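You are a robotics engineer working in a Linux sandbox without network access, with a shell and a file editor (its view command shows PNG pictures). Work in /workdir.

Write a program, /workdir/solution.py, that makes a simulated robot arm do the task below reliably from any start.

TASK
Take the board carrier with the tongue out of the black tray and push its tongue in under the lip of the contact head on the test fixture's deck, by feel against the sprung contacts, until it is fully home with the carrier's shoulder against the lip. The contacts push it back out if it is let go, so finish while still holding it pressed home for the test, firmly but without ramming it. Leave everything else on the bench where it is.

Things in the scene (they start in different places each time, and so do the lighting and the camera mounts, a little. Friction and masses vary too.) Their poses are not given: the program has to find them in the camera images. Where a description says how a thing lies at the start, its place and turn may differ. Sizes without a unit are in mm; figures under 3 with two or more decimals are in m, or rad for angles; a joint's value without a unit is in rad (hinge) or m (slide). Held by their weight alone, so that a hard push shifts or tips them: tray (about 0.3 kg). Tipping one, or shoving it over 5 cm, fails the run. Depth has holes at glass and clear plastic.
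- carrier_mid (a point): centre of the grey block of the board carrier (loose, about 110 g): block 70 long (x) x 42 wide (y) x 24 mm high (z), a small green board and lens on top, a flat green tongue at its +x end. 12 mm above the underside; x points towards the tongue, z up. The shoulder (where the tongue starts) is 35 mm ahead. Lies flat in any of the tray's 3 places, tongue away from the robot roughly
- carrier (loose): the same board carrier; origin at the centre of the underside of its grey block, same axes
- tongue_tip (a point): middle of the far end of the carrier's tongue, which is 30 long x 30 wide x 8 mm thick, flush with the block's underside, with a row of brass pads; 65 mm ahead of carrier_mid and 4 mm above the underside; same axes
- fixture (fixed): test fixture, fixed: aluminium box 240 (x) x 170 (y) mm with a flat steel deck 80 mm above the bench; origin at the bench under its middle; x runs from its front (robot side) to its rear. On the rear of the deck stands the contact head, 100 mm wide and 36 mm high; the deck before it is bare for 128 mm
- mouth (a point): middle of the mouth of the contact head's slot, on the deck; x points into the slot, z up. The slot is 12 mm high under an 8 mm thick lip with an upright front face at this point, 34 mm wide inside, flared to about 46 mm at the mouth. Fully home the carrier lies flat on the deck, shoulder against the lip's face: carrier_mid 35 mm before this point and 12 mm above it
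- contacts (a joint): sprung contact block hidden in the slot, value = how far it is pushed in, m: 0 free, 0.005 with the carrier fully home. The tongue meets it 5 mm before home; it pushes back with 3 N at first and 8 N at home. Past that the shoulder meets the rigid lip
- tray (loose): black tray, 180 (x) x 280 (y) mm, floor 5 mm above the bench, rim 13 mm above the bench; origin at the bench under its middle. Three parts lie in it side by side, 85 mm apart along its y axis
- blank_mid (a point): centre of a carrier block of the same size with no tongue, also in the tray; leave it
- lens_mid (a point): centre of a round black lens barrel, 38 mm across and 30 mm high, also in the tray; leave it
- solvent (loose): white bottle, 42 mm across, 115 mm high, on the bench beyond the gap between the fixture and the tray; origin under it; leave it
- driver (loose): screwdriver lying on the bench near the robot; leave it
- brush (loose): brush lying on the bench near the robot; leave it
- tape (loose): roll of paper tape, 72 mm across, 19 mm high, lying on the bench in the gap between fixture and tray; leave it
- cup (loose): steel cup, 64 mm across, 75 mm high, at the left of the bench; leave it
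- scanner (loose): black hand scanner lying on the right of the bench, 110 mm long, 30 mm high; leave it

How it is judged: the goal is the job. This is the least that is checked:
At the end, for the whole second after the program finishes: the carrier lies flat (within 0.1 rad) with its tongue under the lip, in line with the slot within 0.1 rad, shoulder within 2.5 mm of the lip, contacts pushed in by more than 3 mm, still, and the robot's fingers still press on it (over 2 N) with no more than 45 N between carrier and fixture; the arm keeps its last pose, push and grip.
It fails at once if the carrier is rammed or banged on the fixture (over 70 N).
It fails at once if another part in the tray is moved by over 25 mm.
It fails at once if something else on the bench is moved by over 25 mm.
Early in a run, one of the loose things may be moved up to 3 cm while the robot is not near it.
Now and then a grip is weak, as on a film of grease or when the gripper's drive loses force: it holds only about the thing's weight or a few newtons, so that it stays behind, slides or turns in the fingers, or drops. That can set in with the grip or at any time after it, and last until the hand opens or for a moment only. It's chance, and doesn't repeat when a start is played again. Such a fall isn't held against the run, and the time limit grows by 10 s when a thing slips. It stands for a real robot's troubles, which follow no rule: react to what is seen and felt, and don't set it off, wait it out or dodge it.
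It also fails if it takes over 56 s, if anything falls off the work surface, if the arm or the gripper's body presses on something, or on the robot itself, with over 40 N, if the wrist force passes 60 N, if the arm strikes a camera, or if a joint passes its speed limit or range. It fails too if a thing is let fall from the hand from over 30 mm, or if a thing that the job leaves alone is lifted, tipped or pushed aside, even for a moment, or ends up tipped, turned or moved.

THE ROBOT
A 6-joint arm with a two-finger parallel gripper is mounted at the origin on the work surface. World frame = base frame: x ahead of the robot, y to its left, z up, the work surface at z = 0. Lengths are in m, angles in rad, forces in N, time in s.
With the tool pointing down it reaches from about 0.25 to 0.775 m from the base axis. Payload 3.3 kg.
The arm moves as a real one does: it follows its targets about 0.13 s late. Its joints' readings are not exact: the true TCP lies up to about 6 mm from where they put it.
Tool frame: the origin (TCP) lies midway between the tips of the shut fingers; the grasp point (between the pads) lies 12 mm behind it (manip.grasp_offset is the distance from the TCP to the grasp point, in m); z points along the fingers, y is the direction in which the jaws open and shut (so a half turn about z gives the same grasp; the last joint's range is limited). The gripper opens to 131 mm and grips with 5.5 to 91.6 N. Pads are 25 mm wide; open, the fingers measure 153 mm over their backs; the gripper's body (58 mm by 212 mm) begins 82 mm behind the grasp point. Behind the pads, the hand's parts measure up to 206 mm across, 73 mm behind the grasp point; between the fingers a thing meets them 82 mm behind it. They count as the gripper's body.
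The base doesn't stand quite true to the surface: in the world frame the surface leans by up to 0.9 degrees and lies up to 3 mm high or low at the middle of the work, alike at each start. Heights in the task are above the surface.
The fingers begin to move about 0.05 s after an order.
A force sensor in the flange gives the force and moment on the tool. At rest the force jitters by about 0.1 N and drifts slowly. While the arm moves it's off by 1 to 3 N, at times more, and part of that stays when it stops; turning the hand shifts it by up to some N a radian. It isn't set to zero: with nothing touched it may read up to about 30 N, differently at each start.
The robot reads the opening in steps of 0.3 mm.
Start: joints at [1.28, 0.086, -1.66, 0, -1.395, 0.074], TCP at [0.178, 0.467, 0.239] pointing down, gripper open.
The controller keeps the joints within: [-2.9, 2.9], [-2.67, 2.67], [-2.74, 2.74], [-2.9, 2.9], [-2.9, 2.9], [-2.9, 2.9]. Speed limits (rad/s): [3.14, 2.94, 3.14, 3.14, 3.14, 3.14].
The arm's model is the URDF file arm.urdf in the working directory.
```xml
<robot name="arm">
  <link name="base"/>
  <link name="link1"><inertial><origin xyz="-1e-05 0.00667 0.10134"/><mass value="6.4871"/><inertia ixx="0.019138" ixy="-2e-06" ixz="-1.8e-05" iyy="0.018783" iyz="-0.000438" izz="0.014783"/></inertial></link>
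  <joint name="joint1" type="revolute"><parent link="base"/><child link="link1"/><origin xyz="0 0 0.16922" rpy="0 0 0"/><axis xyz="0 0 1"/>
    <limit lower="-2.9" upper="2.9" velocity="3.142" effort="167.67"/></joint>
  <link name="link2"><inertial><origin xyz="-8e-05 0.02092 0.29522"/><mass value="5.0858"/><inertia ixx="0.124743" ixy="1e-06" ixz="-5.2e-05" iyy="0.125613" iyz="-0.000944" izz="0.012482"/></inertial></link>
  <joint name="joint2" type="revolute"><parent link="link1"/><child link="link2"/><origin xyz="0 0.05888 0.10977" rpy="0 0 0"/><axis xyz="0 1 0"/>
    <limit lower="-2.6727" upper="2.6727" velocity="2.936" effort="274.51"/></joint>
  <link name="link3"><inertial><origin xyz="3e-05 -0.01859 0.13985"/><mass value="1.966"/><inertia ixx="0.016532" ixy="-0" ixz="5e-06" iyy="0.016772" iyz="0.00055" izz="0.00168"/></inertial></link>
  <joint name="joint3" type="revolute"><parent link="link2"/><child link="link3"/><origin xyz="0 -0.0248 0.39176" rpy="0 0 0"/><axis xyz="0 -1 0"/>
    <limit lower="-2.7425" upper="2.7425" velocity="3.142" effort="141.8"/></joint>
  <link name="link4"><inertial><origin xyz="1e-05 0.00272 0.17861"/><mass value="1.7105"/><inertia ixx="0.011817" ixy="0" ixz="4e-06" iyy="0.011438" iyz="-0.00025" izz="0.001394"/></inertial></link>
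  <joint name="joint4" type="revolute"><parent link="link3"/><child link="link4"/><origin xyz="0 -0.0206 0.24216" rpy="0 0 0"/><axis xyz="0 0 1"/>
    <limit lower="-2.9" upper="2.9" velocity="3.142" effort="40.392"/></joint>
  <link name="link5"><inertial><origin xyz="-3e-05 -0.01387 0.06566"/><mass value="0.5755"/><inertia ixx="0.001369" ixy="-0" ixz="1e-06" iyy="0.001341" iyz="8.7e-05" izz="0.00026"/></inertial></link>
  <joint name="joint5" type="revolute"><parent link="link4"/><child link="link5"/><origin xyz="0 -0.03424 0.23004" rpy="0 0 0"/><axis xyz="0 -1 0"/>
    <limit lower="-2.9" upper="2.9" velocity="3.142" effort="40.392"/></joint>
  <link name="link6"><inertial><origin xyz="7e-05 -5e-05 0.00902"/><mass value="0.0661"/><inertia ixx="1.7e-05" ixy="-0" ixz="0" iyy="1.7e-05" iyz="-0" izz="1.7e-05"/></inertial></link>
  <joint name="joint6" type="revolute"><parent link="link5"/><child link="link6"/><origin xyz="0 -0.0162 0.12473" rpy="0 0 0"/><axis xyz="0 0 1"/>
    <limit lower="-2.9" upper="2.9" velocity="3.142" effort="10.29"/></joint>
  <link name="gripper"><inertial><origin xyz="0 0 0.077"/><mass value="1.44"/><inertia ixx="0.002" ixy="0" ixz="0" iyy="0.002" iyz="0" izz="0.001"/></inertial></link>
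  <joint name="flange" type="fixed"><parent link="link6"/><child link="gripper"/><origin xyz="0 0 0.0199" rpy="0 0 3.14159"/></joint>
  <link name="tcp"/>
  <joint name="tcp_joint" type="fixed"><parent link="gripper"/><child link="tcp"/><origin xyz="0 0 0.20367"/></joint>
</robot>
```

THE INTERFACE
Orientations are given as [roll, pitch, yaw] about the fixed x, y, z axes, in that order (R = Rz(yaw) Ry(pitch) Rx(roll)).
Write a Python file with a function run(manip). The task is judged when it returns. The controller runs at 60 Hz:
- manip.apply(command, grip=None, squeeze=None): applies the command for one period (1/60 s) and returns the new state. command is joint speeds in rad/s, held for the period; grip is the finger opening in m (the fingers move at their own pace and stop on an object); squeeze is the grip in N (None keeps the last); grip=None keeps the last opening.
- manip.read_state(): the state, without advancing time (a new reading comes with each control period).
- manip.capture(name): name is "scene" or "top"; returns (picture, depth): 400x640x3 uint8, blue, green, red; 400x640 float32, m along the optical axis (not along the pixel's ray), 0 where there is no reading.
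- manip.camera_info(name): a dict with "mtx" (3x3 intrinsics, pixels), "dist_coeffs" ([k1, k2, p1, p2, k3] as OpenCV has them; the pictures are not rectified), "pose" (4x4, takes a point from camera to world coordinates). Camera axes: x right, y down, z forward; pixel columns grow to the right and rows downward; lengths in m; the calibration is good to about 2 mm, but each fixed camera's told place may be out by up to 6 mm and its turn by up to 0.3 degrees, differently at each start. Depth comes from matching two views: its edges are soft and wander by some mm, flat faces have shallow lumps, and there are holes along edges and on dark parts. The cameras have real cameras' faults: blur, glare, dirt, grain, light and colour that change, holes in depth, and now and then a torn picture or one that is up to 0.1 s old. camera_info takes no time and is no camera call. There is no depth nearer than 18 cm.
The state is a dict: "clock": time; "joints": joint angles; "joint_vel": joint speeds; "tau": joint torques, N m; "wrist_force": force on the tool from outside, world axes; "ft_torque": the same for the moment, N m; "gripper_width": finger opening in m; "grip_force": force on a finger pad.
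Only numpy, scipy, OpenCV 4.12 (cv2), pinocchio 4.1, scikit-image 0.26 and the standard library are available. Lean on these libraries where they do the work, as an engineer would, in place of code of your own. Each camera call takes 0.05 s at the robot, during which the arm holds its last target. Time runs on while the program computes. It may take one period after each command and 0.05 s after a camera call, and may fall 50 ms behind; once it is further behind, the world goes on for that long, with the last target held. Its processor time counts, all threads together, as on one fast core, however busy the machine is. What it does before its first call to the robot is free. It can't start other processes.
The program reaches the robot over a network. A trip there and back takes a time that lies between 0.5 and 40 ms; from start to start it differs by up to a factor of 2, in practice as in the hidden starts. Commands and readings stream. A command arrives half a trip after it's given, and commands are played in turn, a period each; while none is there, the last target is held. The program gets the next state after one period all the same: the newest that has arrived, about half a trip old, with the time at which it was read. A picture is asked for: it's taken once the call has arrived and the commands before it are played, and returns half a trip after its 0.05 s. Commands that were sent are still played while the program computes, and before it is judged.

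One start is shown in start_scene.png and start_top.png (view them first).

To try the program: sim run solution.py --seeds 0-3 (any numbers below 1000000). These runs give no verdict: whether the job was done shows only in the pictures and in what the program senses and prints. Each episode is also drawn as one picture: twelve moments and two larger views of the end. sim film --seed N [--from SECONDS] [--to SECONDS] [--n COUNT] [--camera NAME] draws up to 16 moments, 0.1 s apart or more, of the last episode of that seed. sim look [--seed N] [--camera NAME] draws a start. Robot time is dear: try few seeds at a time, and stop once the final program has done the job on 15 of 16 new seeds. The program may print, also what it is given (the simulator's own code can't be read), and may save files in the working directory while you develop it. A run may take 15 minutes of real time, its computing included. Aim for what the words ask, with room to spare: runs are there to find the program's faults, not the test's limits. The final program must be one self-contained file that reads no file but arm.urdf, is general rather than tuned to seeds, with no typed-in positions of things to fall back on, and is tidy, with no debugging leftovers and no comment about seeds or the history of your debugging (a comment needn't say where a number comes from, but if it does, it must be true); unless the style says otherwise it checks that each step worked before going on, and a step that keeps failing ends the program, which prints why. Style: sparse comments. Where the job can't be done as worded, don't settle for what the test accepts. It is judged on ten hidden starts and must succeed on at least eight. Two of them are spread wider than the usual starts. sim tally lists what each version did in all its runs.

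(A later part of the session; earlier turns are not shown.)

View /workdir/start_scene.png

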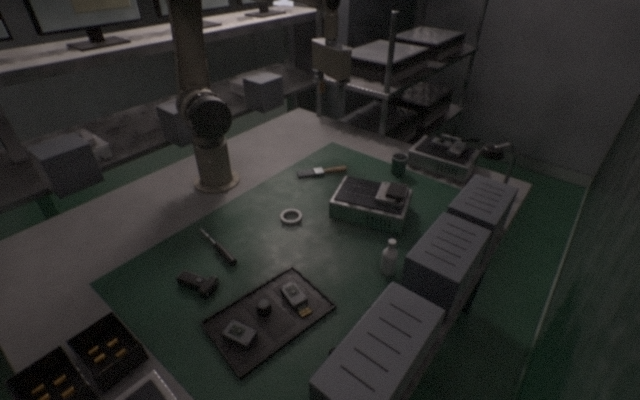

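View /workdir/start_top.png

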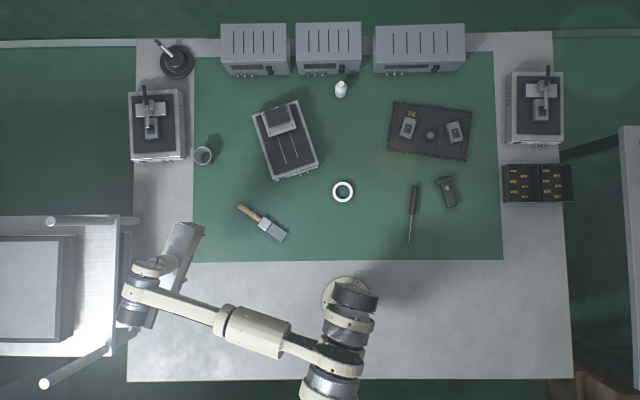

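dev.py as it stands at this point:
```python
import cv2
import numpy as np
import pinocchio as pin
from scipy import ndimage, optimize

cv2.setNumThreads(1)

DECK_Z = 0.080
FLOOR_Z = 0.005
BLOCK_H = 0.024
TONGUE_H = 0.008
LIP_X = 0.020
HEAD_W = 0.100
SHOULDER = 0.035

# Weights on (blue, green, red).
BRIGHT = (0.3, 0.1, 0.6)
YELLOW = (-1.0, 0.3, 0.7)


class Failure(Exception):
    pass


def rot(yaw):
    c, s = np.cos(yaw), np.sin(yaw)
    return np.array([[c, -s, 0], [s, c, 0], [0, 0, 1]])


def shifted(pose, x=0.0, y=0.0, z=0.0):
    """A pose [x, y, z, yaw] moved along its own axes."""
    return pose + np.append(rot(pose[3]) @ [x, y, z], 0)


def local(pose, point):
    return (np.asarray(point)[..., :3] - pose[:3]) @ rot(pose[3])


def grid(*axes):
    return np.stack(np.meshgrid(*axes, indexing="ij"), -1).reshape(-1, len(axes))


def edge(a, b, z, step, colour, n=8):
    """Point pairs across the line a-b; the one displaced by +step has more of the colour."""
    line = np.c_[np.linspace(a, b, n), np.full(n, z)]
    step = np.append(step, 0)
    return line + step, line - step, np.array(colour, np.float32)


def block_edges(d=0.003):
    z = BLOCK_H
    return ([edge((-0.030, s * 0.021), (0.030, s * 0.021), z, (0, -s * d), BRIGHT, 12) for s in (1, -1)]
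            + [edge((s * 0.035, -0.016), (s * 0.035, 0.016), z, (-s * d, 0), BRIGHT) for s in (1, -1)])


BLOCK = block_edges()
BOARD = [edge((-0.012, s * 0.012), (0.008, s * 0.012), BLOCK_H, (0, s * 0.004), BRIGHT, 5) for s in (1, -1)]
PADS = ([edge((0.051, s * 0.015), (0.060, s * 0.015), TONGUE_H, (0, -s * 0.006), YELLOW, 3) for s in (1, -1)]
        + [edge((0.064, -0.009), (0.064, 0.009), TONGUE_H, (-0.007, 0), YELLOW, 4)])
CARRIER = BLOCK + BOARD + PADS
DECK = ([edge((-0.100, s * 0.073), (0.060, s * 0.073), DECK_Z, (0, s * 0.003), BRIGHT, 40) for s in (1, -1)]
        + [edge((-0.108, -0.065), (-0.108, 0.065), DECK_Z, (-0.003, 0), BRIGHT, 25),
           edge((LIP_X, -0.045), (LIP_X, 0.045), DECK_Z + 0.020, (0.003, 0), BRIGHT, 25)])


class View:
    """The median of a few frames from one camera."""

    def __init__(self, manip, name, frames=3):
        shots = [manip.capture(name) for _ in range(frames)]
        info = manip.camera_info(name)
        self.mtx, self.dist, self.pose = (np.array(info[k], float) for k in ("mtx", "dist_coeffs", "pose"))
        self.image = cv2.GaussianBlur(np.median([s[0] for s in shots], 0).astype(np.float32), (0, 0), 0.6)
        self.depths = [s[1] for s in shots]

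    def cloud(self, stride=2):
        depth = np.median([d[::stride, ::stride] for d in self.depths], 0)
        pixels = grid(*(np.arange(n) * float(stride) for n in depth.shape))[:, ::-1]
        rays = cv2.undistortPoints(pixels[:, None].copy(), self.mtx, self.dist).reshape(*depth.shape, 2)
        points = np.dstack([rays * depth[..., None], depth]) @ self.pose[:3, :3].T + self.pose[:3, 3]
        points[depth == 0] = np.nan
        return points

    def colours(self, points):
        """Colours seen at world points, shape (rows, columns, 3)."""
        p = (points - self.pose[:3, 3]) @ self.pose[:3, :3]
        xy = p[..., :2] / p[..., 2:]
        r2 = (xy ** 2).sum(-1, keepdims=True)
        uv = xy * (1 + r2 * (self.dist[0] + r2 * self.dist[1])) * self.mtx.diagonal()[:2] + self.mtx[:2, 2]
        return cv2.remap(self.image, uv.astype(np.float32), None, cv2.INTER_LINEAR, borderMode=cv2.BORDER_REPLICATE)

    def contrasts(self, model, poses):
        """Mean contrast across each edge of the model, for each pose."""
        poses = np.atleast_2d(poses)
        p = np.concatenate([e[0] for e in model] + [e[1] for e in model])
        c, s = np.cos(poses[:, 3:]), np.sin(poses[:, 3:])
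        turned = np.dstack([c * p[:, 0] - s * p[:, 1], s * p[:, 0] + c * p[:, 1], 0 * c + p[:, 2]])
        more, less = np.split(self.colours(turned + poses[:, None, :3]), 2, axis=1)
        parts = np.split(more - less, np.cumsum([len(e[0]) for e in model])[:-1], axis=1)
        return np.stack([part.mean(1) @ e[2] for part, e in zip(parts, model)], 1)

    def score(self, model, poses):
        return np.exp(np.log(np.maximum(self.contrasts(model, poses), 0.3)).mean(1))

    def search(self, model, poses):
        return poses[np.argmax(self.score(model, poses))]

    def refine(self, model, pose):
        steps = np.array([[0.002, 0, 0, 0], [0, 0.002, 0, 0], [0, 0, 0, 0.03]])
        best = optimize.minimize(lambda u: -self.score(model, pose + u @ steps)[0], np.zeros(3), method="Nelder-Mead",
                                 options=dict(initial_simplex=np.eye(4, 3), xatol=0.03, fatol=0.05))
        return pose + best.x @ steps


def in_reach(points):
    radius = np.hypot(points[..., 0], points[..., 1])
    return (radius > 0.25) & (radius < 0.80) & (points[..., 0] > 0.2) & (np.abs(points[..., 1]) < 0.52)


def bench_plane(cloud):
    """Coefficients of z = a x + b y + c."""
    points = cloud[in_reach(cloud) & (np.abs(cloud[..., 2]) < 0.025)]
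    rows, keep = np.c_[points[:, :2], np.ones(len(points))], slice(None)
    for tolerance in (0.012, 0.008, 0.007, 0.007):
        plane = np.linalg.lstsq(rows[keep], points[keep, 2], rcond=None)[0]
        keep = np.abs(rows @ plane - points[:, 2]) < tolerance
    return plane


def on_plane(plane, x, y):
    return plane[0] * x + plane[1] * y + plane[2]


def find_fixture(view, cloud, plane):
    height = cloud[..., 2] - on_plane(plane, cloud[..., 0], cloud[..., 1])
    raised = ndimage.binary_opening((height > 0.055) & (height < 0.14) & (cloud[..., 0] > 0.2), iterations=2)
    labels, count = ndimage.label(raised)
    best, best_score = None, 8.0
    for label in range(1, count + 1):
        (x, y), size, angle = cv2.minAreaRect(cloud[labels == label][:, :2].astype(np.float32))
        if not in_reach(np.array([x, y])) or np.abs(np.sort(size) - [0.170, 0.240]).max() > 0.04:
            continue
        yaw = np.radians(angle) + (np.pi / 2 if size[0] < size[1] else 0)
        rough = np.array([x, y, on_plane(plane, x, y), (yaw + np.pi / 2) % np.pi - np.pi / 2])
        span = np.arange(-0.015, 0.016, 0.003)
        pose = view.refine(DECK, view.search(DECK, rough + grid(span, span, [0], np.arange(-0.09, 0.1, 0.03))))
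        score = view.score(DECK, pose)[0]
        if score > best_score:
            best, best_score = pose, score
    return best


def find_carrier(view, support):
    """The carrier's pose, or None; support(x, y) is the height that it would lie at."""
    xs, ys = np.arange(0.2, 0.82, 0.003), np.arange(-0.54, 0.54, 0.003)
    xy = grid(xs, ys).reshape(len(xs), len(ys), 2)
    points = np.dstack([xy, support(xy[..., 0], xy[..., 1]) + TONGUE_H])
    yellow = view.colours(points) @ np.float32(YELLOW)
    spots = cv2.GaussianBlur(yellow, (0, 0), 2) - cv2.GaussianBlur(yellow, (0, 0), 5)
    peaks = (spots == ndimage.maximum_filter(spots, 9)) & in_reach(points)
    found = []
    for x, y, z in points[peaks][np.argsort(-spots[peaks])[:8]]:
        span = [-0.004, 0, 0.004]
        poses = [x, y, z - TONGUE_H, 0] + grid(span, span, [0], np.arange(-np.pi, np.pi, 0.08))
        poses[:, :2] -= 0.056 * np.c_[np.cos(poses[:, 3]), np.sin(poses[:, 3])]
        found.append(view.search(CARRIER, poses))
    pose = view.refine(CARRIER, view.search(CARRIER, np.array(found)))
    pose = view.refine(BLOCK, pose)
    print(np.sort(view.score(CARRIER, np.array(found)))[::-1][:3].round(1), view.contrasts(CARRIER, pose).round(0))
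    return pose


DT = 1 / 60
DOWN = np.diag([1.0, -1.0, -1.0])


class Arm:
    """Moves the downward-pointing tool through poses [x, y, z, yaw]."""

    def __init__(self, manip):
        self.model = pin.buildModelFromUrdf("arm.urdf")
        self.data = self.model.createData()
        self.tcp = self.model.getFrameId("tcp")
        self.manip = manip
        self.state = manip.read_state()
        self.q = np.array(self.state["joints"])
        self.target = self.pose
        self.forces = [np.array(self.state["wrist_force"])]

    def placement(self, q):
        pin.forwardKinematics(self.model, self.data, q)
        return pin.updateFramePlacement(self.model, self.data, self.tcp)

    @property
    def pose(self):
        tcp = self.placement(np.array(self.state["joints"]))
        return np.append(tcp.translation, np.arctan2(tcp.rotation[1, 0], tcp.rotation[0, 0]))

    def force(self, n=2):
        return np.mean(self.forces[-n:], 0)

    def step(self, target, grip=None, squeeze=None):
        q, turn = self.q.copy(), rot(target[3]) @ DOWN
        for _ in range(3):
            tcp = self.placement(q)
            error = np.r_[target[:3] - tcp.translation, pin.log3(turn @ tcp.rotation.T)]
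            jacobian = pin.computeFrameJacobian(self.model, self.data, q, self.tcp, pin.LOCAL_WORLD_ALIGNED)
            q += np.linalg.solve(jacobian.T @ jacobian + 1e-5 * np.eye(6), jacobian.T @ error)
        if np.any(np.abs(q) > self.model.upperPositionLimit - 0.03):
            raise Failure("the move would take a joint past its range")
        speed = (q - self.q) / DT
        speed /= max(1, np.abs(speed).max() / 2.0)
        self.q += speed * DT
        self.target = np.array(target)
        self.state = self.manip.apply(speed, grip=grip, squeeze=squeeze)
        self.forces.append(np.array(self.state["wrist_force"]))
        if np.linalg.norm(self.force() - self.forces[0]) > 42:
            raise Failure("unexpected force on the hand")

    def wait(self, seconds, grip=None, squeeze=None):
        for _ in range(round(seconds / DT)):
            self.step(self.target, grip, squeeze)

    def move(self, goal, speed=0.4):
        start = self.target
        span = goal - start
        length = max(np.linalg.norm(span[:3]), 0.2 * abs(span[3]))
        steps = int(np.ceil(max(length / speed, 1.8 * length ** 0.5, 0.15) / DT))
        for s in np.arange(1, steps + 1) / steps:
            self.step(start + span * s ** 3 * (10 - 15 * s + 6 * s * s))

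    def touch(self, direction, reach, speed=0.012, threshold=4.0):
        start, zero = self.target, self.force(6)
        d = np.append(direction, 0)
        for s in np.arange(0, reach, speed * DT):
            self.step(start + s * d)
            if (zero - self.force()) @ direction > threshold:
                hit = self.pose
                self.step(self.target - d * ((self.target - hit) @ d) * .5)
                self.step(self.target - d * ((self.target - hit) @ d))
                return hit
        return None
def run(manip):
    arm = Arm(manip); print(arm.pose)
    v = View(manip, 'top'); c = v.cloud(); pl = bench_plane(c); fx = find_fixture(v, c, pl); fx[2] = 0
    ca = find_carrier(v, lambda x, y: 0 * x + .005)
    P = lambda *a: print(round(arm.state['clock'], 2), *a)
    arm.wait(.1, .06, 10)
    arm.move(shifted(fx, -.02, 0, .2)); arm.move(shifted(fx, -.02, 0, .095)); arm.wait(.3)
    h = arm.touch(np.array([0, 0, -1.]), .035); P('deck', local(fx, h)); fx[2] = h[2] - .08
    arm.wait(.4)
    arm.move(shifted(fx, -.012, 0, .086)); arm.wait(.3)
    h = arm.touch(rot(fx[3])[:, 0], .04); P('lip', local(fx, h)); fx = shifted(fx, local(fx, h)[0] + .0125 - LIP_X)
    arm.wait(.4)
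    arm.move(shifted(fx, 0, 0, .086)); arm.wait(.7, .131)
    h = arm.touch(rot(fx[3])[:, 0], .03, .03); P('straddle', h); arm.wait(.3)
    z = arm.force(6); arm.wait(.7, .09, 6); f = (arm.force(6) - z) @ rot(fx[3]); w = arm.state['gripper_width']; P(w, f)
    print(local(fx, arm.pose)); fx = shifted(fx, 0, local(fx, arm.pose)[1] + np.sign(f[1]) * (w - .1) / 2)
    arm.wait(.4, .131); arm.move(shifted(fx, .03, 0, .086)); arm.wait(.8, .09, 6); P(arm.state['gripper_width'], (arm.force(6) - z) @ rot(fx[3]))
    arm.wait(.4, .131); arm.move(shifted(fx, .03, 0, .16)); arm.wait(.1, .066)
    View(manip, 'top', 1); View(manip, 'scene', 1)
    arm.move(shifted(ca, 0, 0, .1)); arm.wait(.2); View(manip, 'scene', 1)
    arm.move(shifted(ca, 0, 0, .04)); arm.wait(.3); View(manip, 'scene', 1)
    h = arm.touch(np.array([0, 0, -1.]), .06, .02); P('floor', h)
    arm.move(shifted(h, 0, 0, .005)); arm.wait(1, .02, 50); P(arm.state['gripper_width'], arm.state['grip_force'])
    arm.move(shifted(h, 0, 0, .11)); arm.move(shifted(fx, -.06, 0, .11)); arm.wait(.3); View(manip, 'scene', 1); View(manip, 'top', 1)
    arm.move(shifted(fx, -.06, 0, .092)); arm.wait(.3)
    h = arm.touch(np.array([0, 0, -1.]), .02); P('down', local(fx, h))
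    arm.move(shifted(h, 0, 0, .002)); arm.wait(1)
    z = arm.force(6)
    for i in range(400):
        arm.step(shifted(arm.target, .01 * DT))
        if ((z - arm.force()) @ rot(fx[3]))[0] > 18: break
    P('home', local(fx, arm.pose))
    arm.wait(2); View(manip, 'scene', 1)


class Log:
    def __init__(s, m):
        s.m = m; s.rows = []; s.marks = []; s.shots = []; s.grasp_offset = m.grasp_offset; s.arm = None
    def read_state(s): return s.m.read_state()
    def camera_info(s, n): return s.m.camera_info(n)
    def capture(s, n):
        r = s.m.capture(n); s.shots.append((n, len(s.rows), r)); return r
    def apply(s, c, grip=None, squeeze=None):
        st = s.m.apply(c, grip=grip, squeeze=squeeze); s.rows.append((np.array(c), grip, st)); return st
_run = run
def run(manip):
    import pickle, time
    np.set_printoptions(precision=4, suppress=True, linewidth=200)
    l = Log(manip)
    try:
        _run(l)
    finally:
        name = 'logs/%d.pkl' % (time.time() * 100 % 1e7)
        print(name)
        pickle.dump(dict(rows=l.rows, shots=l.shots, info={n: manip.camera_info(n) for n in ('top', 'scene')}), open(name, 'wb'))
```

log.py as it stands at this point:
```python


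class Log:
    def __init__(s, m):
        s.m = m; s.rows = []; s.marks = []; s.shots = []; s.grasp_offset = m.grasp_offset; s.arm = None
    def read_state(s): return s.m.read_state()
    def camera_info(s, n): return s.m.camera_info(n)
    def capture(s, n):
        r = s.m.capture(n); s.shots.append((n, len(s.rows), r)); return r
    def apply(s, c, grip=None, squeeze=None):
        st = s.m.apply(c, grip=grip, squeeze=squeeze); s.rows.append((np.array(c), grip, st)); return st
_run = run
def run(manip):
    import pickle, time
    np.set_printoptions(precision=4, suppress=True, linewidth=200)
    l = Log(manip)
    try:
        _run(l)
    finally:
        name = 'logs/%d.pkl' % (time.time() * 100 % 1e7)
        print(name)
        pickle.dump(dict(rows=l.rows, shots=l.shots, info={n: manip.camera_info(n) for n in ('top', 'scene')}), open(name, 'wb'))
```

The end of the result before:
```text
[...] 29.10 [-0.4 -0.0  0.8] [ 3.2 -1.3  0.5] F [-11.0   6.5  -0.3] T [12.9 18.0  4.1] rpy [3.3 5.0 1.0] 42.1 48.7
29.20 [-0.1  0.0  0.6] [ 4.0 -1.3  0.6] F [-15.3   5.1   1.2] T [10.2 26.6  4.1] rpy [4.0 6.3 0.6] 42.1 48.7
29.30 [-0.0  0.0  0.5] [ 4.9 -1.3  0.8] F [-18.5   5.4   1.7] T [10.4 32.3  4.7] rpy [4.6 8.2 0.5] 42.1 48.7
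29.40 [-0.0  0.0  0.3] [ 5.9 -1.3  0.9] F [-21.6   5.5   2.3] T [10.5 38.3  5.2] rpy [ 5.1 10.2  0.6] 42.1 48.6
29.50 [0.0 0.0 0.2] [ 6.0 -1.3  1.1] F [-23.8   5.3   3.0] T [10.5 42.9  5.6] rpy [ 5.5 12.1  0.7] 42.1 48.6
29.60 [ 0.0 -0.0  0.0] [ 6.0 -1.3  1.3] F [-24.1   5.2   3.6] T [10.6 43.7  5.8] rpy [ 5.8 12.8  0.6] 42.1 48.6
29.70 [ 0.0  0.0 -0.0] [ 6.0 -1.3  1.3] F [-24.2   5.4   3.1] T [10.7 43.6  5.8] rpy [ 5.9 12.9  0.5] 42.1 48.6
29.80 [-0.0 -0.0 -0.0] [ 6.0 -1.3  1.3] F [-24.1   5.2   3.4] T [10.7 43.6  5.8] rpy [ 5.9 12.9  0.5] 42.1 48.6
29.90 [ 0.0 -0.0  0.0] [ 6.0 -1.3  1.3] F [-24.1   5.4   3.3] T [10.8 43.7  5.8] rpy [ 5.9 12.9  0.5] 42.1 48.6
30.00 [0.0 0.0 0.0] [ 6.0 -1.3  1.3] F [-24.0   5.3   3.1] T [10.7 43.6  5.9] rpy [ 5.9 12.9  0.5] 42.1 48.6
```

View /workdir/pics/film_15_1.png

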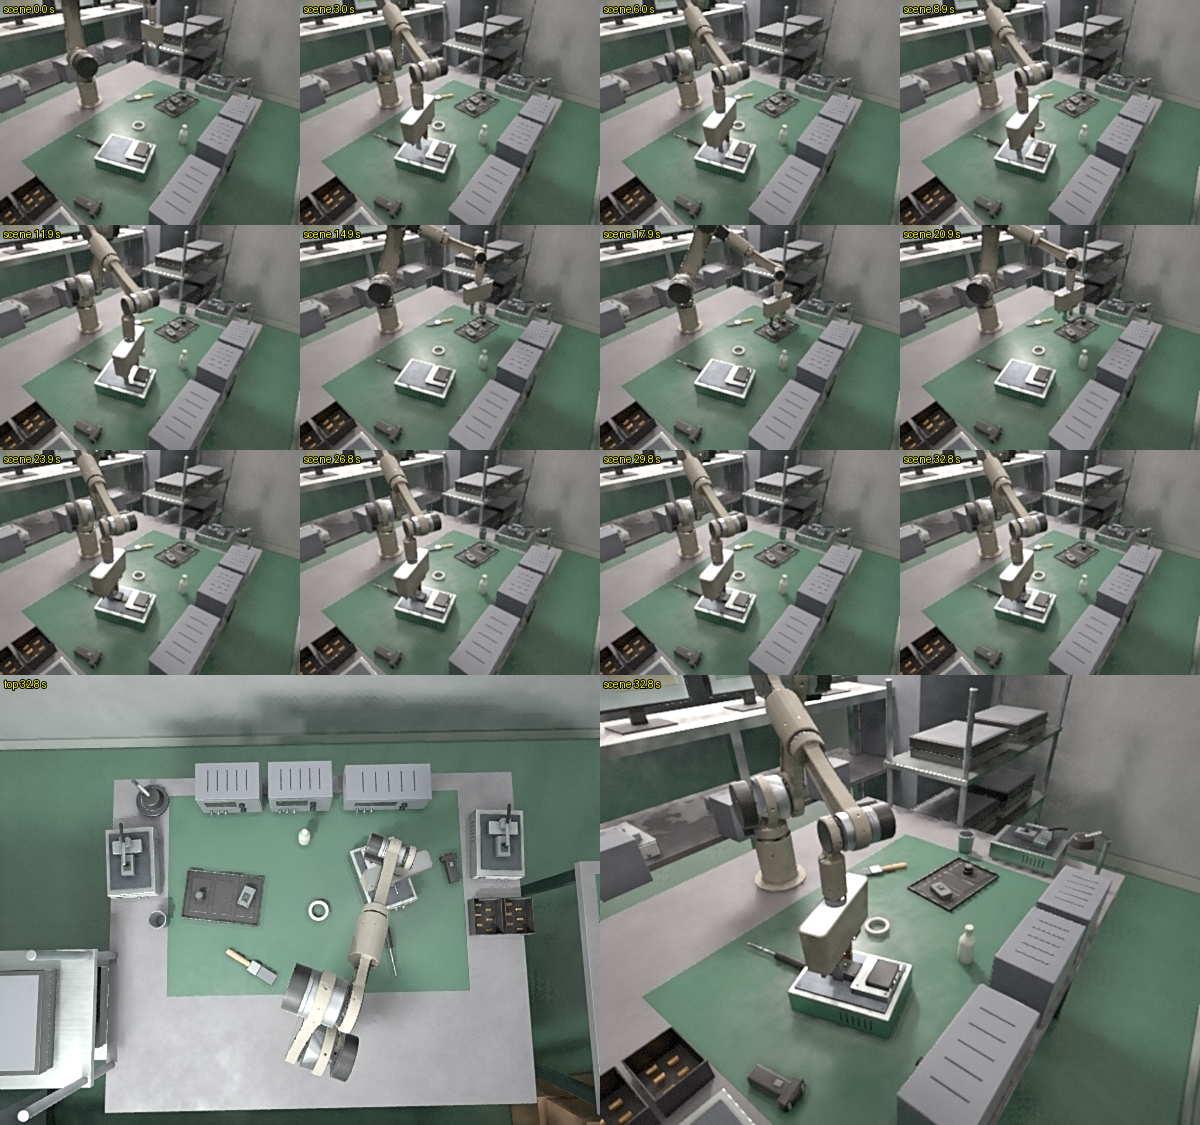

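```bash
cd /workdir; cat > solution.py <<'E'
"""Takes the board carrier from the tray and holds it pressed home in the test fixture.

Poses are [x, y, z, yaw]. The top camera finds the fixture and the carrier; feeling the fixture
with the fingers measures the offset between what that camera and what the joints report.
"""
import cv2
import numpy as np
import pinocchio as pin
from scipy import ndimage, optimize

cv2.setNumThreads(1)

DT = 1 / 60
DOWN = np.array([0.0, 0.0, -1.0])

FIXTURE_SIZE = np.array([0.240, 0.170])
DECK_Z = 0.080
LIP_X = 0.020
HEAD_W = 0.100
FLOOR_Z = 0.005
BLOCK_W = 0.042
BLOCK_H = 0.024
TONGUE_H = 0.008
SHOULDER = 0.035
PAD_HALF = 0.0125

WIDE = 0.131
OPEN = 0.060
SHUT = 0.034
SQUEEZE = 60.0
LIGHT = 6.0
GRASP_X = 0.003
GRASP_Z = 0.004
TRAVEL_Z = 0.145
HOME_X = LIP_X - SHOULDER + GRASP_X
START_X = HOME_X - 0.042
PUSH = 18.0

# Weights on blue, green and red.
BRIGHT = (0.3, 0.1, 0.6)
YELLOW = (-1.0, 0.3, 0.7)


class Failure(Exception):
    """The job cannot go on."""


class Retry(Exception):
    """The carrier has to be found and picked afresh."""


def rot(yaw):
    return pin.rpy.rpyToMatrix(0.0, 0.0, float(yaw))


def shifted(pose, x=0.0, y=0.0, z=0.0):
    return pose + np.append(rot(pose[3]) @ [x, y, z], 0)


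def at_height(pose, z):
    return np.array([pose[0], pose[1], z, pose[3]])


def local(pose, point):
    return (point[..., :3] - pose[:3]) @ rot(pose[3])


def grid(*axes):
    return np.stack(np.meshgrid(*axes, indexing="ij"), -1).reshape(-1, len(axes))


# ---------------------------------------------------------------- seeing

def edge(a, b, z, step, colour, n):
    """Point pairs across the line a-b; those displaced by +step have more of the colour."""
    line = np.c_[np.linspace(a, b, n), np.full(n, z)]
    step = np.append(step, 0)
    return line + step, line - step, np.float32(colour)


SIDES = (1, -1)
BLOCK = ([edge((-0.030, s * 0.021), (0.030, s * 0.021), BLOCK_H, (0, -s * 0.003), BRIGHT, 12) for s in SIDES]
         + [edge((s * 0.035, -0.016), (s * 0.035, 0.016), BLOCK_H, (-s * 0.003, 0), BRIGHT, 8) for s in SIDES])
BOARD = [edge((-0.016, s * 0.012), (0.008, s * 0.012), BLOCK_H, (0, s * 0.004), BRIGHT, 5) for s in SIDES]
PADS = ([edge((0.051, s * 0.015), (0.060, s * 0.015), TONGUE_H, (0, -s * 0.006), YELLOW, 3) for s in SIDES]
        + [edge((0.064, -0.009), (0.064, 0.009), TONGUE_H, (-0.007, 0), YELLOW, 4)])
CARRIER = BLOCK + BOARD + PADS
DECK = ([edge((-0.100, s * 0.074), (0.060, s * 0.074), DECK_Z, (0, s * 0.003), BRIGHT, 40) for s in SIDES]
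        + [edge((-0.108, -0.065), (-0.108, 0.065), DECK_Z, (-0.003, 0), BRIGHT, 25),
           edge((LIP_X, -0.045), (LIP_X, 0.045), DECK_Z + 0.020, (0.003, 0), BRIGHT, 25)])


class View:
    """The median of three frames from one camera."""

    def __init__(self, manip, name):
        pictures, self.depths = zip(*[manip.capture(name) for _ in range(3)])
        info = manip.camera_info(name)
        self.mtx, self.dist, self.pose = (np.array(info[k], float) for k in ("mtx", "dist_coeffs", "pose"))
        a, b, c = pictures
        median = np.maximum(np.minimum(a, b), np.minimum(np.maximum(a, b), c))
        self.image = cv2.GaussianBlur(median.astype(np.float32), (0, 0), 0.6)

    def cloud(self, stride=2):
        depth = np.median([d[::stride, ::stride] for d in self.depths], 0)
        pixels = grid(*(np.arange(n) * float(stride) for n in depth.shape))[:, None, ::-1].copy()
        rays = cv2.undistortPoints(pixels, self.mtx, self.dist).reshape(*depth.shape, 2)
        points = np.dstack([rays * depth[..., None], depth]) @ self.pose[:3, :3].T + self.pose[:3, 3]
        points[depth == 0] = np.nan
        return points

    def colours(self, points):
        """Colours seen at a (rows, columns, 3) array of world points."""
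        p = (points - self.pose[:3, 3]) @ self.pose[:3, :3]
        xy = p[..., :2] / p[..., 2:]
        r2 = xy[..., :1] ** 2 + xy[..., 1:] ** 2
        uv = xy * (1 + r2 * (self.dist[0] + r2 * self.dist[1])) * self.mtx.diagonal()[:2] + self.mtx[:2, 2]
        return cv2.remap(self.image, uv.astype(np.float32), None, cv2.INTER_LINEAR, borderMode=cv2.BORDER_REPLICATE)

    def patch(self, pose, half_x, half_y, cell):
        xs, ys = (cell * np.arange(-round(h / cell), round(h / cell) + 1) for h in (half_x, half_y))
        points = grid(xs, ys, [0]) @ rot(pose[3]).T + pose[:3]
        return self.colours(points.reshape(len(xs), len(ys), 3))

    def score(self, model, poses):
        """Geometric mean of the contrasts across the model's edges, for each pose."""
        poses = np.atleast_2d(poses)
        p = np.concatenate([e[0] for e in model] + [e[1] for e in model])
        c, s = np.cos(poses[:, 3:]), np.sin(poses[:, 3:])
        turned = np.dstack([c * p[:, 0] - s * p[:, 1], s * p[:, 0] + c * p[:, 1], 0 * c + p[:, 2]])
        more, less = np.split(self.colours(turned + poses[:, None, :3]), 2, axis=1)
        parts = np.split(more - less, np.cumsum([len(e[0]) for e in model])[:-1], axis=1)
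        contrasts = [part.mean(1) @ e[2] for part, e in zip(parts, model)]
        return np.exp(np.log(np.maximum(contrasts, 0.3)).mean(0))

    def search(self, model, poses):
        return poses[np.argmax(self.score(model, poses))]

    def refine(self, model, pose):
        steps = np.array([[0.002, 0, 0, 0], [0, 0.002, 0, 0], [0, 0, 0, 0.03]])
        best = optimize.minimize(lambda u: -self.score(model, pose + u @ steps)[0], np.zeros(3), method="Nelder-Mead",
                                 options=dict(initial_simplex=np.eye(4, 3), xatol=0.03, fatol=0.05))
        return pose + best.x @ steps


def in_reach(points):
    radius = np.hypot(points[..., 0], points[..., 1])
    return (radius > 0.25) & (radius < 0.80) & (points[..., 0] > 0.2) & (np.abs(points[..., 1]) < 0.54)


def bench_plane(cloud):
    """Coefficients of z = a x + b y + c."""
    points = cloud[in_reach(cloud) & (np.abs(cloud[..., 2]) < 0.04)]
    rows = np.c_[points[:, :2], np.ones(len(points))]
    keep = np.abs(points[:, 2] - np.median(points[:, 2])) < 0.015
    for tolerance in (0.010, 0.008, 0.007, 0.007):
        plane = np.linalg.lstsq(rows[keep], points[keep, 2], rcond=None)[0]
        keep = np.abs(rows @ plane - points[:, 2]) < tolerance
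    return plane


def find_fixture(view, cloud, plane):
    height = cloud[..., 2] - cloud[..., :2] @ plane[:2] - plane[2]
    raised = ndimage.binary_opening((height > 0.055) & (height < 0.14) & (cloud[..., 0] > 0.2), iterations=2)
    labels, count = ndimage.label(raised)
    best, best_score = None, 8.0
    for label in range(1, count + 1):
        (x, y), size, angle = cv2.minAreaRect(cloud[labels == label][:, :2].astype(np.float32))
        if not in_reach(np.array([x, y])) or np.abs(np.sort(size)[::-1] - FIXTURE_SIZE).max() > 0.04:
            continue
        yaw = np.radians(angle) + (np.pi / 2 if size[0] < size[1] else 0)
        rough = np.array([x, y, 0, (yaw + np.pi / 2) % np.pi - np.pi / 2])
        span = np.arange(-0.015, 0.016, 0.003)
        pose = view.refine(DECK, view.search(DECK, rough + grid(span, span, [0], np.arange(-0.09, 0.1, 0.03))))
        score = view.score(DECK, pose)[0]
        if score > best_score:
            best, best_score = pose, score
    return best


def find_carrier(view, support):
    """The upright carrier's pose, or None; support(points) is the height that it would lie at."""
    xs, ys = np.arange(0.2, 0.82, 0.003), np.arange(-0.56, 0.56, 0.003)
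    points = grid(xs, ys, [0]).reshape(len(xs), len(ys), 3)
    points[..., 2] = support(points) + TONGUE_H
    yellow = view.colours(points) @ np.float32(YELLOW)
    spots = cv2.GaussianBlur(yellow, (0, 0), 2) - cv2.GaussianBlur(yellow, (0, 0), 5)
    peaks = (spots == ndimage.maximum_filter(spots, 9)) & in_reach(points)
    found = []
    for x, y, z in points[peaks][np.argsort(-spots[peaks])[:10]]:
        span = [-0.004, 0, 0.004]
        poses = [x, y, z - TONGUE_H, 0] + grid(span, span, [0], np.arange(-np.pi, np.pi, 0.08))
        poses[:, :2] -= 0.056 * np.c_[np.cos(poses[:, 3]), np.sin(poses[:, 3])]
        found.append(view.search(CARRIER, poses))
    found = np.array(found)
    pose = view.refine(CARRIER, view.search(CARRIER, found))
    rivals = found[np.linalg.norm(found[:, :2] - pose[:2], axis=1) > 0.03]
    if view.score(CARRIER, pose)[0] < max(8.0, 1.7 * view.score(CARRIER, rivals).max()):
        return None
    return view.refine(BLOCK, pose)


def has_moved(before, after, carrier):
    top, cell, reach = shifted(carrier, x=0.015, z=BLOCK_H), 0.002, 20
    template = before.patch(top, 0.066, 0.036, cell)
    area = after.patch(top, 0.066 + reach * cell, 0.036 + reach * cell, cell)
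    match = cv2.matchTemplate(area, template, cv2.TM_CCOEFF_NORMED)
    in_place = match[reach - 1:reach + 2, reach - 1:reach + 2].max()
    return match.max() > max(0.6, in_place + 0.05)


# ---------------------------------------------------------------- moving

class Arm:
    """Moves the tool, pointing down, and watches the wrist force and the grip."""

    def __init__(self, manip):
        self.model = pin.buildModelFromUrdf("arm.urdf")
        self.data = self.model.createData()
        self.tcp = self.model.getFrameId("tcp")
        self.manip = manip
        self.wrenches = []
        self.record(manip.read_state())
        self.q = np.array(self.state["joints"])
        self.target = self.pose
        self.holding = False
        self.tare()

    def placement(self, q):
        pin.forwardKinematics(self.model, self.data, q)
        return pin.updateFramePlacement(self.model, self.data, self.tcp)

    def record(self, state):
        self.state = state
        self.width = state["gripper_width"]
        self.wrenches.append(np.r_[state["wrist_force"], state["ft_torque"]])
        tcp = self.placement(np.array(state["joints"]))
        self.pose = np.append(tcp.translation, np.arctan2(tcp.rotation[1, 0], tcp.rotation[0, 0]))

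    def tare(self):
        self.zero = np.mean(self.wrenches[-6:], 0)

    def wrench(self, n=2):
        """Force and moment since the tare, in the axes of the target pose."""
        return (np.mean(self.wrenches[-n:], 0) - self.zero).reshape(2, 3) @ rot(self.target[3])

    def force(self, n=2):
        return self.wrench(n)[0]

    def step(self, target, grip=None, squeeze=None):
        q, turn = self.q.copy(), rot(target[3]) @ np.diag([1.0, -1.0, -1.0])
        for _ in range(3):
            tcp = self.placement(q)
            error = np.r_[target[:3] - tcp.translation, pin.log3(turn @ tcp.rotation.T)]
            jacobian = pin.computeFrameJacobian(self.model, self.data, q, self.tcp, pin.LOCAL_WORLD_ALIGNED)
            q += np.linalg.solve(jacobian.T @ jacobian + 1e-5 * np.eye(6), jacobian.T @ error)
        if np.any(np.abs(q) > self.model.upperPositionLimit - 0.03):
            raise Failure("the move would take a joint past its range")
        speed = (q - self.q) / DT
        speed /= max(1, np.abs(speed).max() / 2.3)
        self.q += speed * DT
        self.target = np.array(target)
        self.record(self.manip.apply(speed, grip=grip, squeeze=squeeze))
        if np.linalg.norm(self.force()) > 45:
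            raise Failure("unexpected force on the hand")
        if self.holding and self.width < BLOCK_W - 0.004:
            self.holding = False
            raise Retry("the carrier slipped out of the fingers")

    def wait(self, seconds):
        for _ in range(round(seconds / DT)):
            self.step(self.target)

    def settle(self):
        recent = []
        for _ in range(45):
            self.step(self.target)
            recent = recent[-4:] + [self.pose[:3]]
            if len(recent) == 5 and np.ptp(recent, axis=0).max() < 0.0002 and \
                    np.linalg.norm(self.target[:3] - self.pose[:3]) < 0.0015:
                return

    def fingers(self, width, squeeze):
        """Sets the opening and waits until the fingers have stopped."""
        self.step(self.target, width, squeeze)
        widths = []
        while len(widths) < 10 or (np.ptp(widths[-5:]) > 0.0004 and len(widths) < 70):
            self.step(self.target)
            widths.append(self.width)

    def move(self, goal, limit=None):
        """A smooth straight move; stops and returns False if the force passes the limit."""
        start, span = self.target, goal - self.target
        length = np.linalg.norm(span[:3])
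        steps = int(max(length / 0.4, 2.0 * length ** 0.5, abs(span[3]) / 0.9, 0.2) / DT)
        for s in np.arange(1, steps + 1) / steps:
            self.step(start + span * s ** 3 * (10 - 15 * s + 6 * s * s))
            if limit and np.linalg.norm(self.force(3)) > limit:
                self.stop()
                return False
        return True

    def stop(self):
        start, goal = self.target, self.pose
        for s in (0.5, 1.0):
            self.step(start + s * (goal - start))

    def touch(self, direction, reach, speed):
        """Creeps from free space along a direction in the hand's axes; the pose at contact, or None."""
        self.settle()
        self.tare()
        start, direction = self.target, np.array(direction)
        for s in np.arange(0, reach + 0.15 * speed, speed * DT):
            self.step(shifted(start, *(s * direction)))
            if -self.force() @ direction > 4.0:
                hit = self.pose
                self.stop()
                return hit
        return None


# ---------------------------------------------------------------- the job

class Job:
    def __init__(self, manip):
        self.manip = manip
        self.arm = Arm(manip)
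        self.seen = self.fixture = self.slope = None

    def survey(self):
        for _ in range(3):
            top = View(self.manip, "top")
            cloud = top.cloud()
            plane = bench_plane(cloud)
            self.seen = find_fixture(top, cloud, plane)
            if self.seen is not None:
                self.slope = (plane + bench_plane(View(self.manip, "scene").cloud(4)))[:2] / 2
                return
        raise Failure("the fixture was not found")

    def feel_fixture(self):
        """Touches the deck, the lip and a side of the head to place the fixture in the arm's own terms."""
        arm, fixture = self.arm, self.seen.copy()
        arm.step(arm.target, OPEN, LIGHT)
        above = shifted(fixture, x=LIP_X - 0.038)
        arm.move(at_height(above, TRAVEL_Z))
        arm.move(at_height(above, DECK_Z + 0.014))
        hit = arm.touch(DOWN, 0.030, 0.014)
        if hit is None:
            raise Failure("the deck was not felt where it was seen")
        fixture[2] = hit[2] - DECK_Z
        level = DECK_Z + 0.007
        arm.move(at_height(above, fixture[2] + level))

        hit = arm.touch((1, 0, 0), 0.050, 0.022)
        if hit is None:
            raise Failure("the lip was not felt where it was seen")
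        fixture = shifted(fixture, x=local(fixture, hit)[0] + PAD_HALF - LIP_X)

        for _ in range(3):
            arm.move(shifted(fixture, x=LIP_X - PAD_HALF - 0.005, z=level))
            arm.fingers(WIDE, LIGHT)
            if arm.touch((1, 0, 0), 0.020, 0.030) is None:
                break
            side = np.sign(arm.wrench()[1, 2])
            arm.move(shifted(arm.target, x=-0.006))
            fixture = shifted(fixture, y=0.012 * side)
        else:
            raise Failure("the fingers could not get astride the head")
        arm.settle()
        arm.tare()
        arm.fingers(HEAD_W - 0.010, LIGHT)
        if arm.width < HEAD_W - 0.003:
            raise Failure("the head was not felt between the fingers")
        # Closing stops when the nearer finger meets the head, which pushes the hand to that side.
        off_centre = np.sign(arm.force(4)[1]) * (arm.width - HEAD_W) / 2
        self.fixture = shifted(fixture, y=local(fixture, arm.pose)[1] + off_centre)
        arm.fingers(WIDE, LIGHT)
        arm.move(shifted(self.fixture, x=local(self.fixture, arm.target)[0], z=level))
        arm.move(at_height(arm.target, TRAVEL_Z))

    def support(self, points):
        on_deck = np.all(np.abs(local(self.seen, points)[..., :2]) < FIXTURE_SIZE / 2, axis=-1)
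        return (points[..., :2] - self.seen[:2]) @ self.slope + np.where(on_deck, DECK_Z, FLOOR_Z)

    def stand_aside(self, bearing):
        """Clears the top camera's view of what lies at a bearing from the base."""
        arm = self.arm
        arm.move(at_height(arm.target, max(arm.target[2], TRAVEL_Z)))
        bearing -= np.copysign(0.75, bearing)
        arm.move(np.array([0.42 * np.cos(bearing), 0.42 * np.sin(bearing), TRAVEL_Z, 0]))
        arm.wait(0.2)

    def approach(self):
        """Finds the carrier and hovers over it; returns its pose."""
        arm = self.arm
        for _ in range(3):
            scene = View(self.manip, "scene")
            seen = find_carrier(View(self.manip, "top"), self.support)
            if seen is not None:
                carrier = seen + self.fixture - self.seen
                arm.step(arm.target, OPEN, LIGHT)
                arm.move(at_height(shifted(carrier, x=GRASP_X), TRAVEL_Z))
                if carrier[2] > DECK_Z / 2 or not has_moved(scene, View(self.manip, "scene"), seen):
                    return carrier
                print("The carrier has moved; looking again.")
            self.stand_aside(np.arctan2(arm.target[1], arm.target[0]))
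        raise Failure("the carrier was not found lying upright and still")

    def grip(self):
        """Closes on the block; returns the height of the fingertips as they do."""
        arm = self.arm
        arm.settle()
        for _ in range(3):
            arm.fingers(SHUT, SQUEEZE)
            if abs(arm.width - BLOCK_W) > 0.003:
                break
            if arm.state["grip_force"] > SQUEEZE / 2:
                arm.holding = True
                return arm.pose[2]
            print("The grip is weak; gripping again.")
            arm.fingers(OPEN, SQUEEZE)
        arm.fingers(OPEN, SQUEEZE)
        raise Retry("the fingers did not close firmly on the block")

    def pick(self, carrier):
        """Grips the block; returns how far the fingertips are above its underside."""
        arm, side = self.arm, 0
        for x, y in ((0, 0), (0, 0.005), (0, -0.005), (-0.015, 0), (0.012, 0)):
            arm.move(shifted(carrier, GRASP_X + x, side * y, BLOCK_H + 0.013))
            hit = arm.touch(DOWN, BLOCK_H + 0.028, 0.016)
            if hit is None:
                raise Retry("nothing was felt under the carrier")
            if hit[2] < carrier[2] + 0.012:
                arm.move(shifted(hit, z=GRASP_Z))
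                return self.grip() - min(hit[2], carrier[2] + 0.004)
            print("A finger landed on something; shifting.")
            side = side or np.sign(arm.wrench()[1, 0])
            arm.move(at_height(arm.target, carrier[2] + BLOCK_H + 0.013))
        raise Failure("there is no room for the fingers beside the carrier")

    def carry(self, tips):
        """Sets the carrier on the deck before the mouth; returns the hand's height with it lying there."""
        arm = self.arm
        rest = shifted(self.fixture, x=START_X, z=DECK_Z + tips)
        near_head = local(self.fixture, arm.target)[0] > START_X and arm.target[2] > DECK_Z / 2
        for clearance in (0.045 if near_head else 0.016, 0.065):
            arm.move(at_height(arm.target, rest[2] + clearance))
            if arm.move(shifted(rest, z=clearance), limit=16):
                break
            print("The carrier brushed something; lifting it higher.")
        else:
            raise Failure("the way to the deck is blocked")
        hit = arm.touch(DOWN, clearance + tips - 0.002, 0.013)
        if hit is not None and abs(hit[2] - rest[2]) < 0.002:
            return hit[2]
        print("The carrier does not sit in the fingers as it was picked; laying it flat.")
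        arm.step(arm.target, SHUT, LIGHT)
        arm.wait(0.2)
        while arm.pose[2] > self.fixture[2] + DECK_Z + GRASP_Z + 0.002 and arm.force()[2] < 25:
            arm.step(shifted(arm.target, z=-0.012 * DT))
        return self.regrip(START_X)

    def regrip(self, x):
        """Lets go of the carrier lying on the deck and grips it again at x along the slot's line."""
        arm = self.arm
        arm.holding = False
        arm.fingers(OPEN, SQUEEZE)
        arm.move(shifted(self.fixture, x=x, z=DECK_Z + GRASP_Z))
        arm.settle()
        arm.tare()
        return self.grip()

    def push(self, rest_z):
        """Slides the carrier in, yielding sideways; returns 'home', 'slipped' or 'jammed'."""
        arm, trace, firm = self.arm, [], 0
        arm.move(at_height(arm.target, rest_z + 0.001))
        while firm < 12:
            force = arm.force(3)
            x = local(self.fixture, arm.pose)[0] - HOME_X
            if x > 0.009:
                return "slipped"
            if len(trace) * DT > 8:
                return "jammed"
            trace.append((x, -force[0]))
            firm = firm + 1 if -force[0] > PUSH - 2 else 0
            rub = force[1] - np.clip(force[1], -1.2, 1.2)
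            ahead = min(0.001 * (PUSH + force[0]), (0.018 if x < -0.022 else 0.010) / (1 + abs(rub) / 3))
            up = np.clip(0.0006 * (force[2] - 2.5), -0.001, 0.004)
            goal = shifted(arm.target, *(DT * np.array([ahead, np.clip(0.001 * rub, -0.005, 0.005), up])))
            arm.step(at_height(goal, np.clip(goal[2], rest_z - 0.001, rest_z + 0.003)))
        xs, forces = np.array(trace).T
        sprung = forces[(xs > x - 0.004) & (xs < x - 0.0015)]
        if x < -0.008 or len(sprung) == 0 or np.median(sprung) < 3.0:
            return "jammed"
        arm.wait(0.3)
        return "home" if -arm.force(4)[0] > PUSH - 5 else "slipped"

    def insert(self, rest_z):
        arm = self.arm
        for _ in range(4):
            outcome = self.push(rest_z)
            if outcome == "home":
                return
            print(f"The carrier {outcome} on its way in; gripping it again.")
            arm.stop()
            x = local(self.fixture, arm.pose)[0]
            back = 0.010 if outcome == "slipped" else max(x - START_X, 0.010)
            arm.move(shifted(arm.target, x=-back, z=0.001))
            arm.settle()
            # A slipping carrier stays behind at the contacts while the hand goes on.
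            rest_z = self.regrip((HOME_X - 0.004 if outcome == "slipped" else x) - back)
        raise Failure("the carrier would not go home")

    def run(self):
        arm = self.arm
        self.survey()
        self.feel_fixture()
        for _ in range(4):
            try:
                self.insert(self.carry(self.pick(self.approach())))
                print(f"The carrier is home, held with {-arm.force(6)[0]:.0f} N.")
                return
            except Retry as why:
                print(f"Starting the pick again: {why}.")
                bearing = np.arctan2(arm.pose[1], arm.pose[0])
                arm.step(arm.target, BLOCK_W + 0.012, LIGHT)
                arm.wait(0.2)
                self.stand_aside(bearing)
        raise Failure("the carrier could not be kept in the fingers")


def run(manip):
    try:
        Job(manip).run()
    except Failure as why:
        print(f"Stopped: {why}.")
E
cat > log.py <<'E'


class Log:
    def __init__(s, m):
        s.m = m; s.rows = []; s.shots = []
    def read_state(s): return s.m.read_state()
    def camera_info(s, n): return s.m.camera_info(n)
    def capture(s, n):
        r = s.m.capture(n); s.shots.append((n, len(s.rows), (r[0], r[1].astype(np.float16)))); return r
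    def apply(s, c, grip=None, squeeze=None):
        st = s.m.apply(c, grip=grip, squeeze=squeeze); s.rows.append((np.array(c), grip, st)); return st
def wrap(name):
    f = getattr(Job, name)
    def g(s, *a):
        r = f(s, *a); x = ''
        if name == 'feel_fixture': x = s.seen, (s.fixture - s.seen) * 1e3, s.slope
        if name == 'pick': x = (s.arm.pose[2] - a[0][2] - .004) * 1e3, s.arm.width
        if name in ('carry', 'regrip'): r0 = r; x = (r - s.fixture[2] - DECK_Z) * 1e3
        if name == 'push': x = (local(s.fixture, s.arm.pose) - [HOME_X, 0, DECK_Z]) * 1e3, s.arm.force(6), s.arm.state['grip_force']
        print(' %.1f' % s.arm.state['clock'], name, np.round(r, 4) if isinstance(r, float) else r, x); return r
    setattr(Job, name, g)
for n in 'feel_fixture approach pick carry regrip push'.split(): wrap(n)
_run = run
def run(manip):
    import pickle, time
    np.set_printoptions(precision=3, suppress=True, linewidth=200, legacy='1.25')
    l = Log(manip)
    try:
        _run(l)
    finally:
        name = 'logs/%d.pkl' % (time.time() * 100 % 1e7)
        print(name)
        pickle.dump(dict(rows=l.rows, shots=l.shots, info={n: manip.camera_info(n) for n in ('top', 'scene')}), open(name, 'wb'))
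E
cat solution.py log.py > dev.py; sim run dev.py --seeds 0-3
```

```text
seed 0: ran (18.17 s, 0.23 s of it while the program computed)
  peaks (forces smoothed over 0.04 s; joint_speed as a share of its limit): {'wrist_N': 60.29, 'joint_speed': 0.58}
  printed:
     9.6 feel_fixture None (array([ 0.577,  0.213,  0.   , -0.344]), array([-6.552,  0.181, -5.598,  0.   ]), array([ 0.006, -0.003]))
     11.4 approach [ 0.554 -0.265  0.001  0.073] 
     16.3 pick 0.0 (-4.4789540774930385, 0.041752)
    Stopped: unexpected force on the hand.
    logs/1991115.pkl
seed 1: ran (19.99 s, 0.19 s of it while the program computed)
  peaks (forces smoothed over 0.04 s; joint_speed as a share of its limit): {'wrist_N': 42.1, 'joint_speed': 0.68}
  printed:
     9.8 feel_fixture None (array([ 0.546, -0.223,  0.   ,  0.316]), array([  3.891, -10.494,  -3.822,   0.   ]), array([0.006, 0.001]))
     11.7 approach [ 0.465  0.345  0.002 -0.263] 
     16.8 pick 0.0042 (-3.8736522118472188, 0.041752)
    Stopped: unexpected force on the hand.
    logs/1991395.pkl
seed 2: ran (18.97 s, 0.17 s of it while the program computed)
  peaks (forces smoothed over 0.04 s; joint_speed as a share of its limit): {'wrist_N': 48.65, 'joint_speed': 0.42}
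  printed:
     9.4 feel_fixture None (array([ 0.555,  0.215,  0.   , -0.284]), array([-10.244,   0.037,  -5.666,   0.   ]), array([ 0.011, -0.001]))
     11.1 approach [ 0.549 -0.234  0.001 -0.202] 
     15.9 pick 0.0 (-4.2557716715005425, 0.041752)
    Stopped: unexpected force on the hand.
    logs/1990683.pkl
seed 3: ran (25.97 s, 0.28 s of it while the program computed)
  peaks (forces smoothed over 0.04 s; joint_speed as a share of its limit): {'wrist_N': 26.31, 'joint_speed': 0.65}
  printed:
     9.9 feel_fixture None (array([ 0.536, -0.24 ,  0.   ,  0.056]), array([-2.261,  7.879, -3.811,  0.   ]), array([ 0.004, -0.006]))
     11.6 approach [ 0.489  0.207 -0.001 -0.369] 
     16.4 pick 0.0042 (0.07138774310160544, 0.041752)
     19.9 carry 0.0806 4.3875462781308165
     24.6 push home (array([1.582, 0.016, 4.706]), array([-16.66 ,  -1.545,   4.576]), 59.986828565597534)
    The carrier is home, held with 17 N.
    logs/1991908.pkl
seed 0 drawn, picture: /workdir/pics/film_19_0.png
seed 1 drawn, picture: /workdir/pics/film_19_1.png
seed 2 drawn, picture: /workdir/pics/film_19_2.png
seed 3 drawn, picture: /workdir/pics/film_19_3.png
4 run
```

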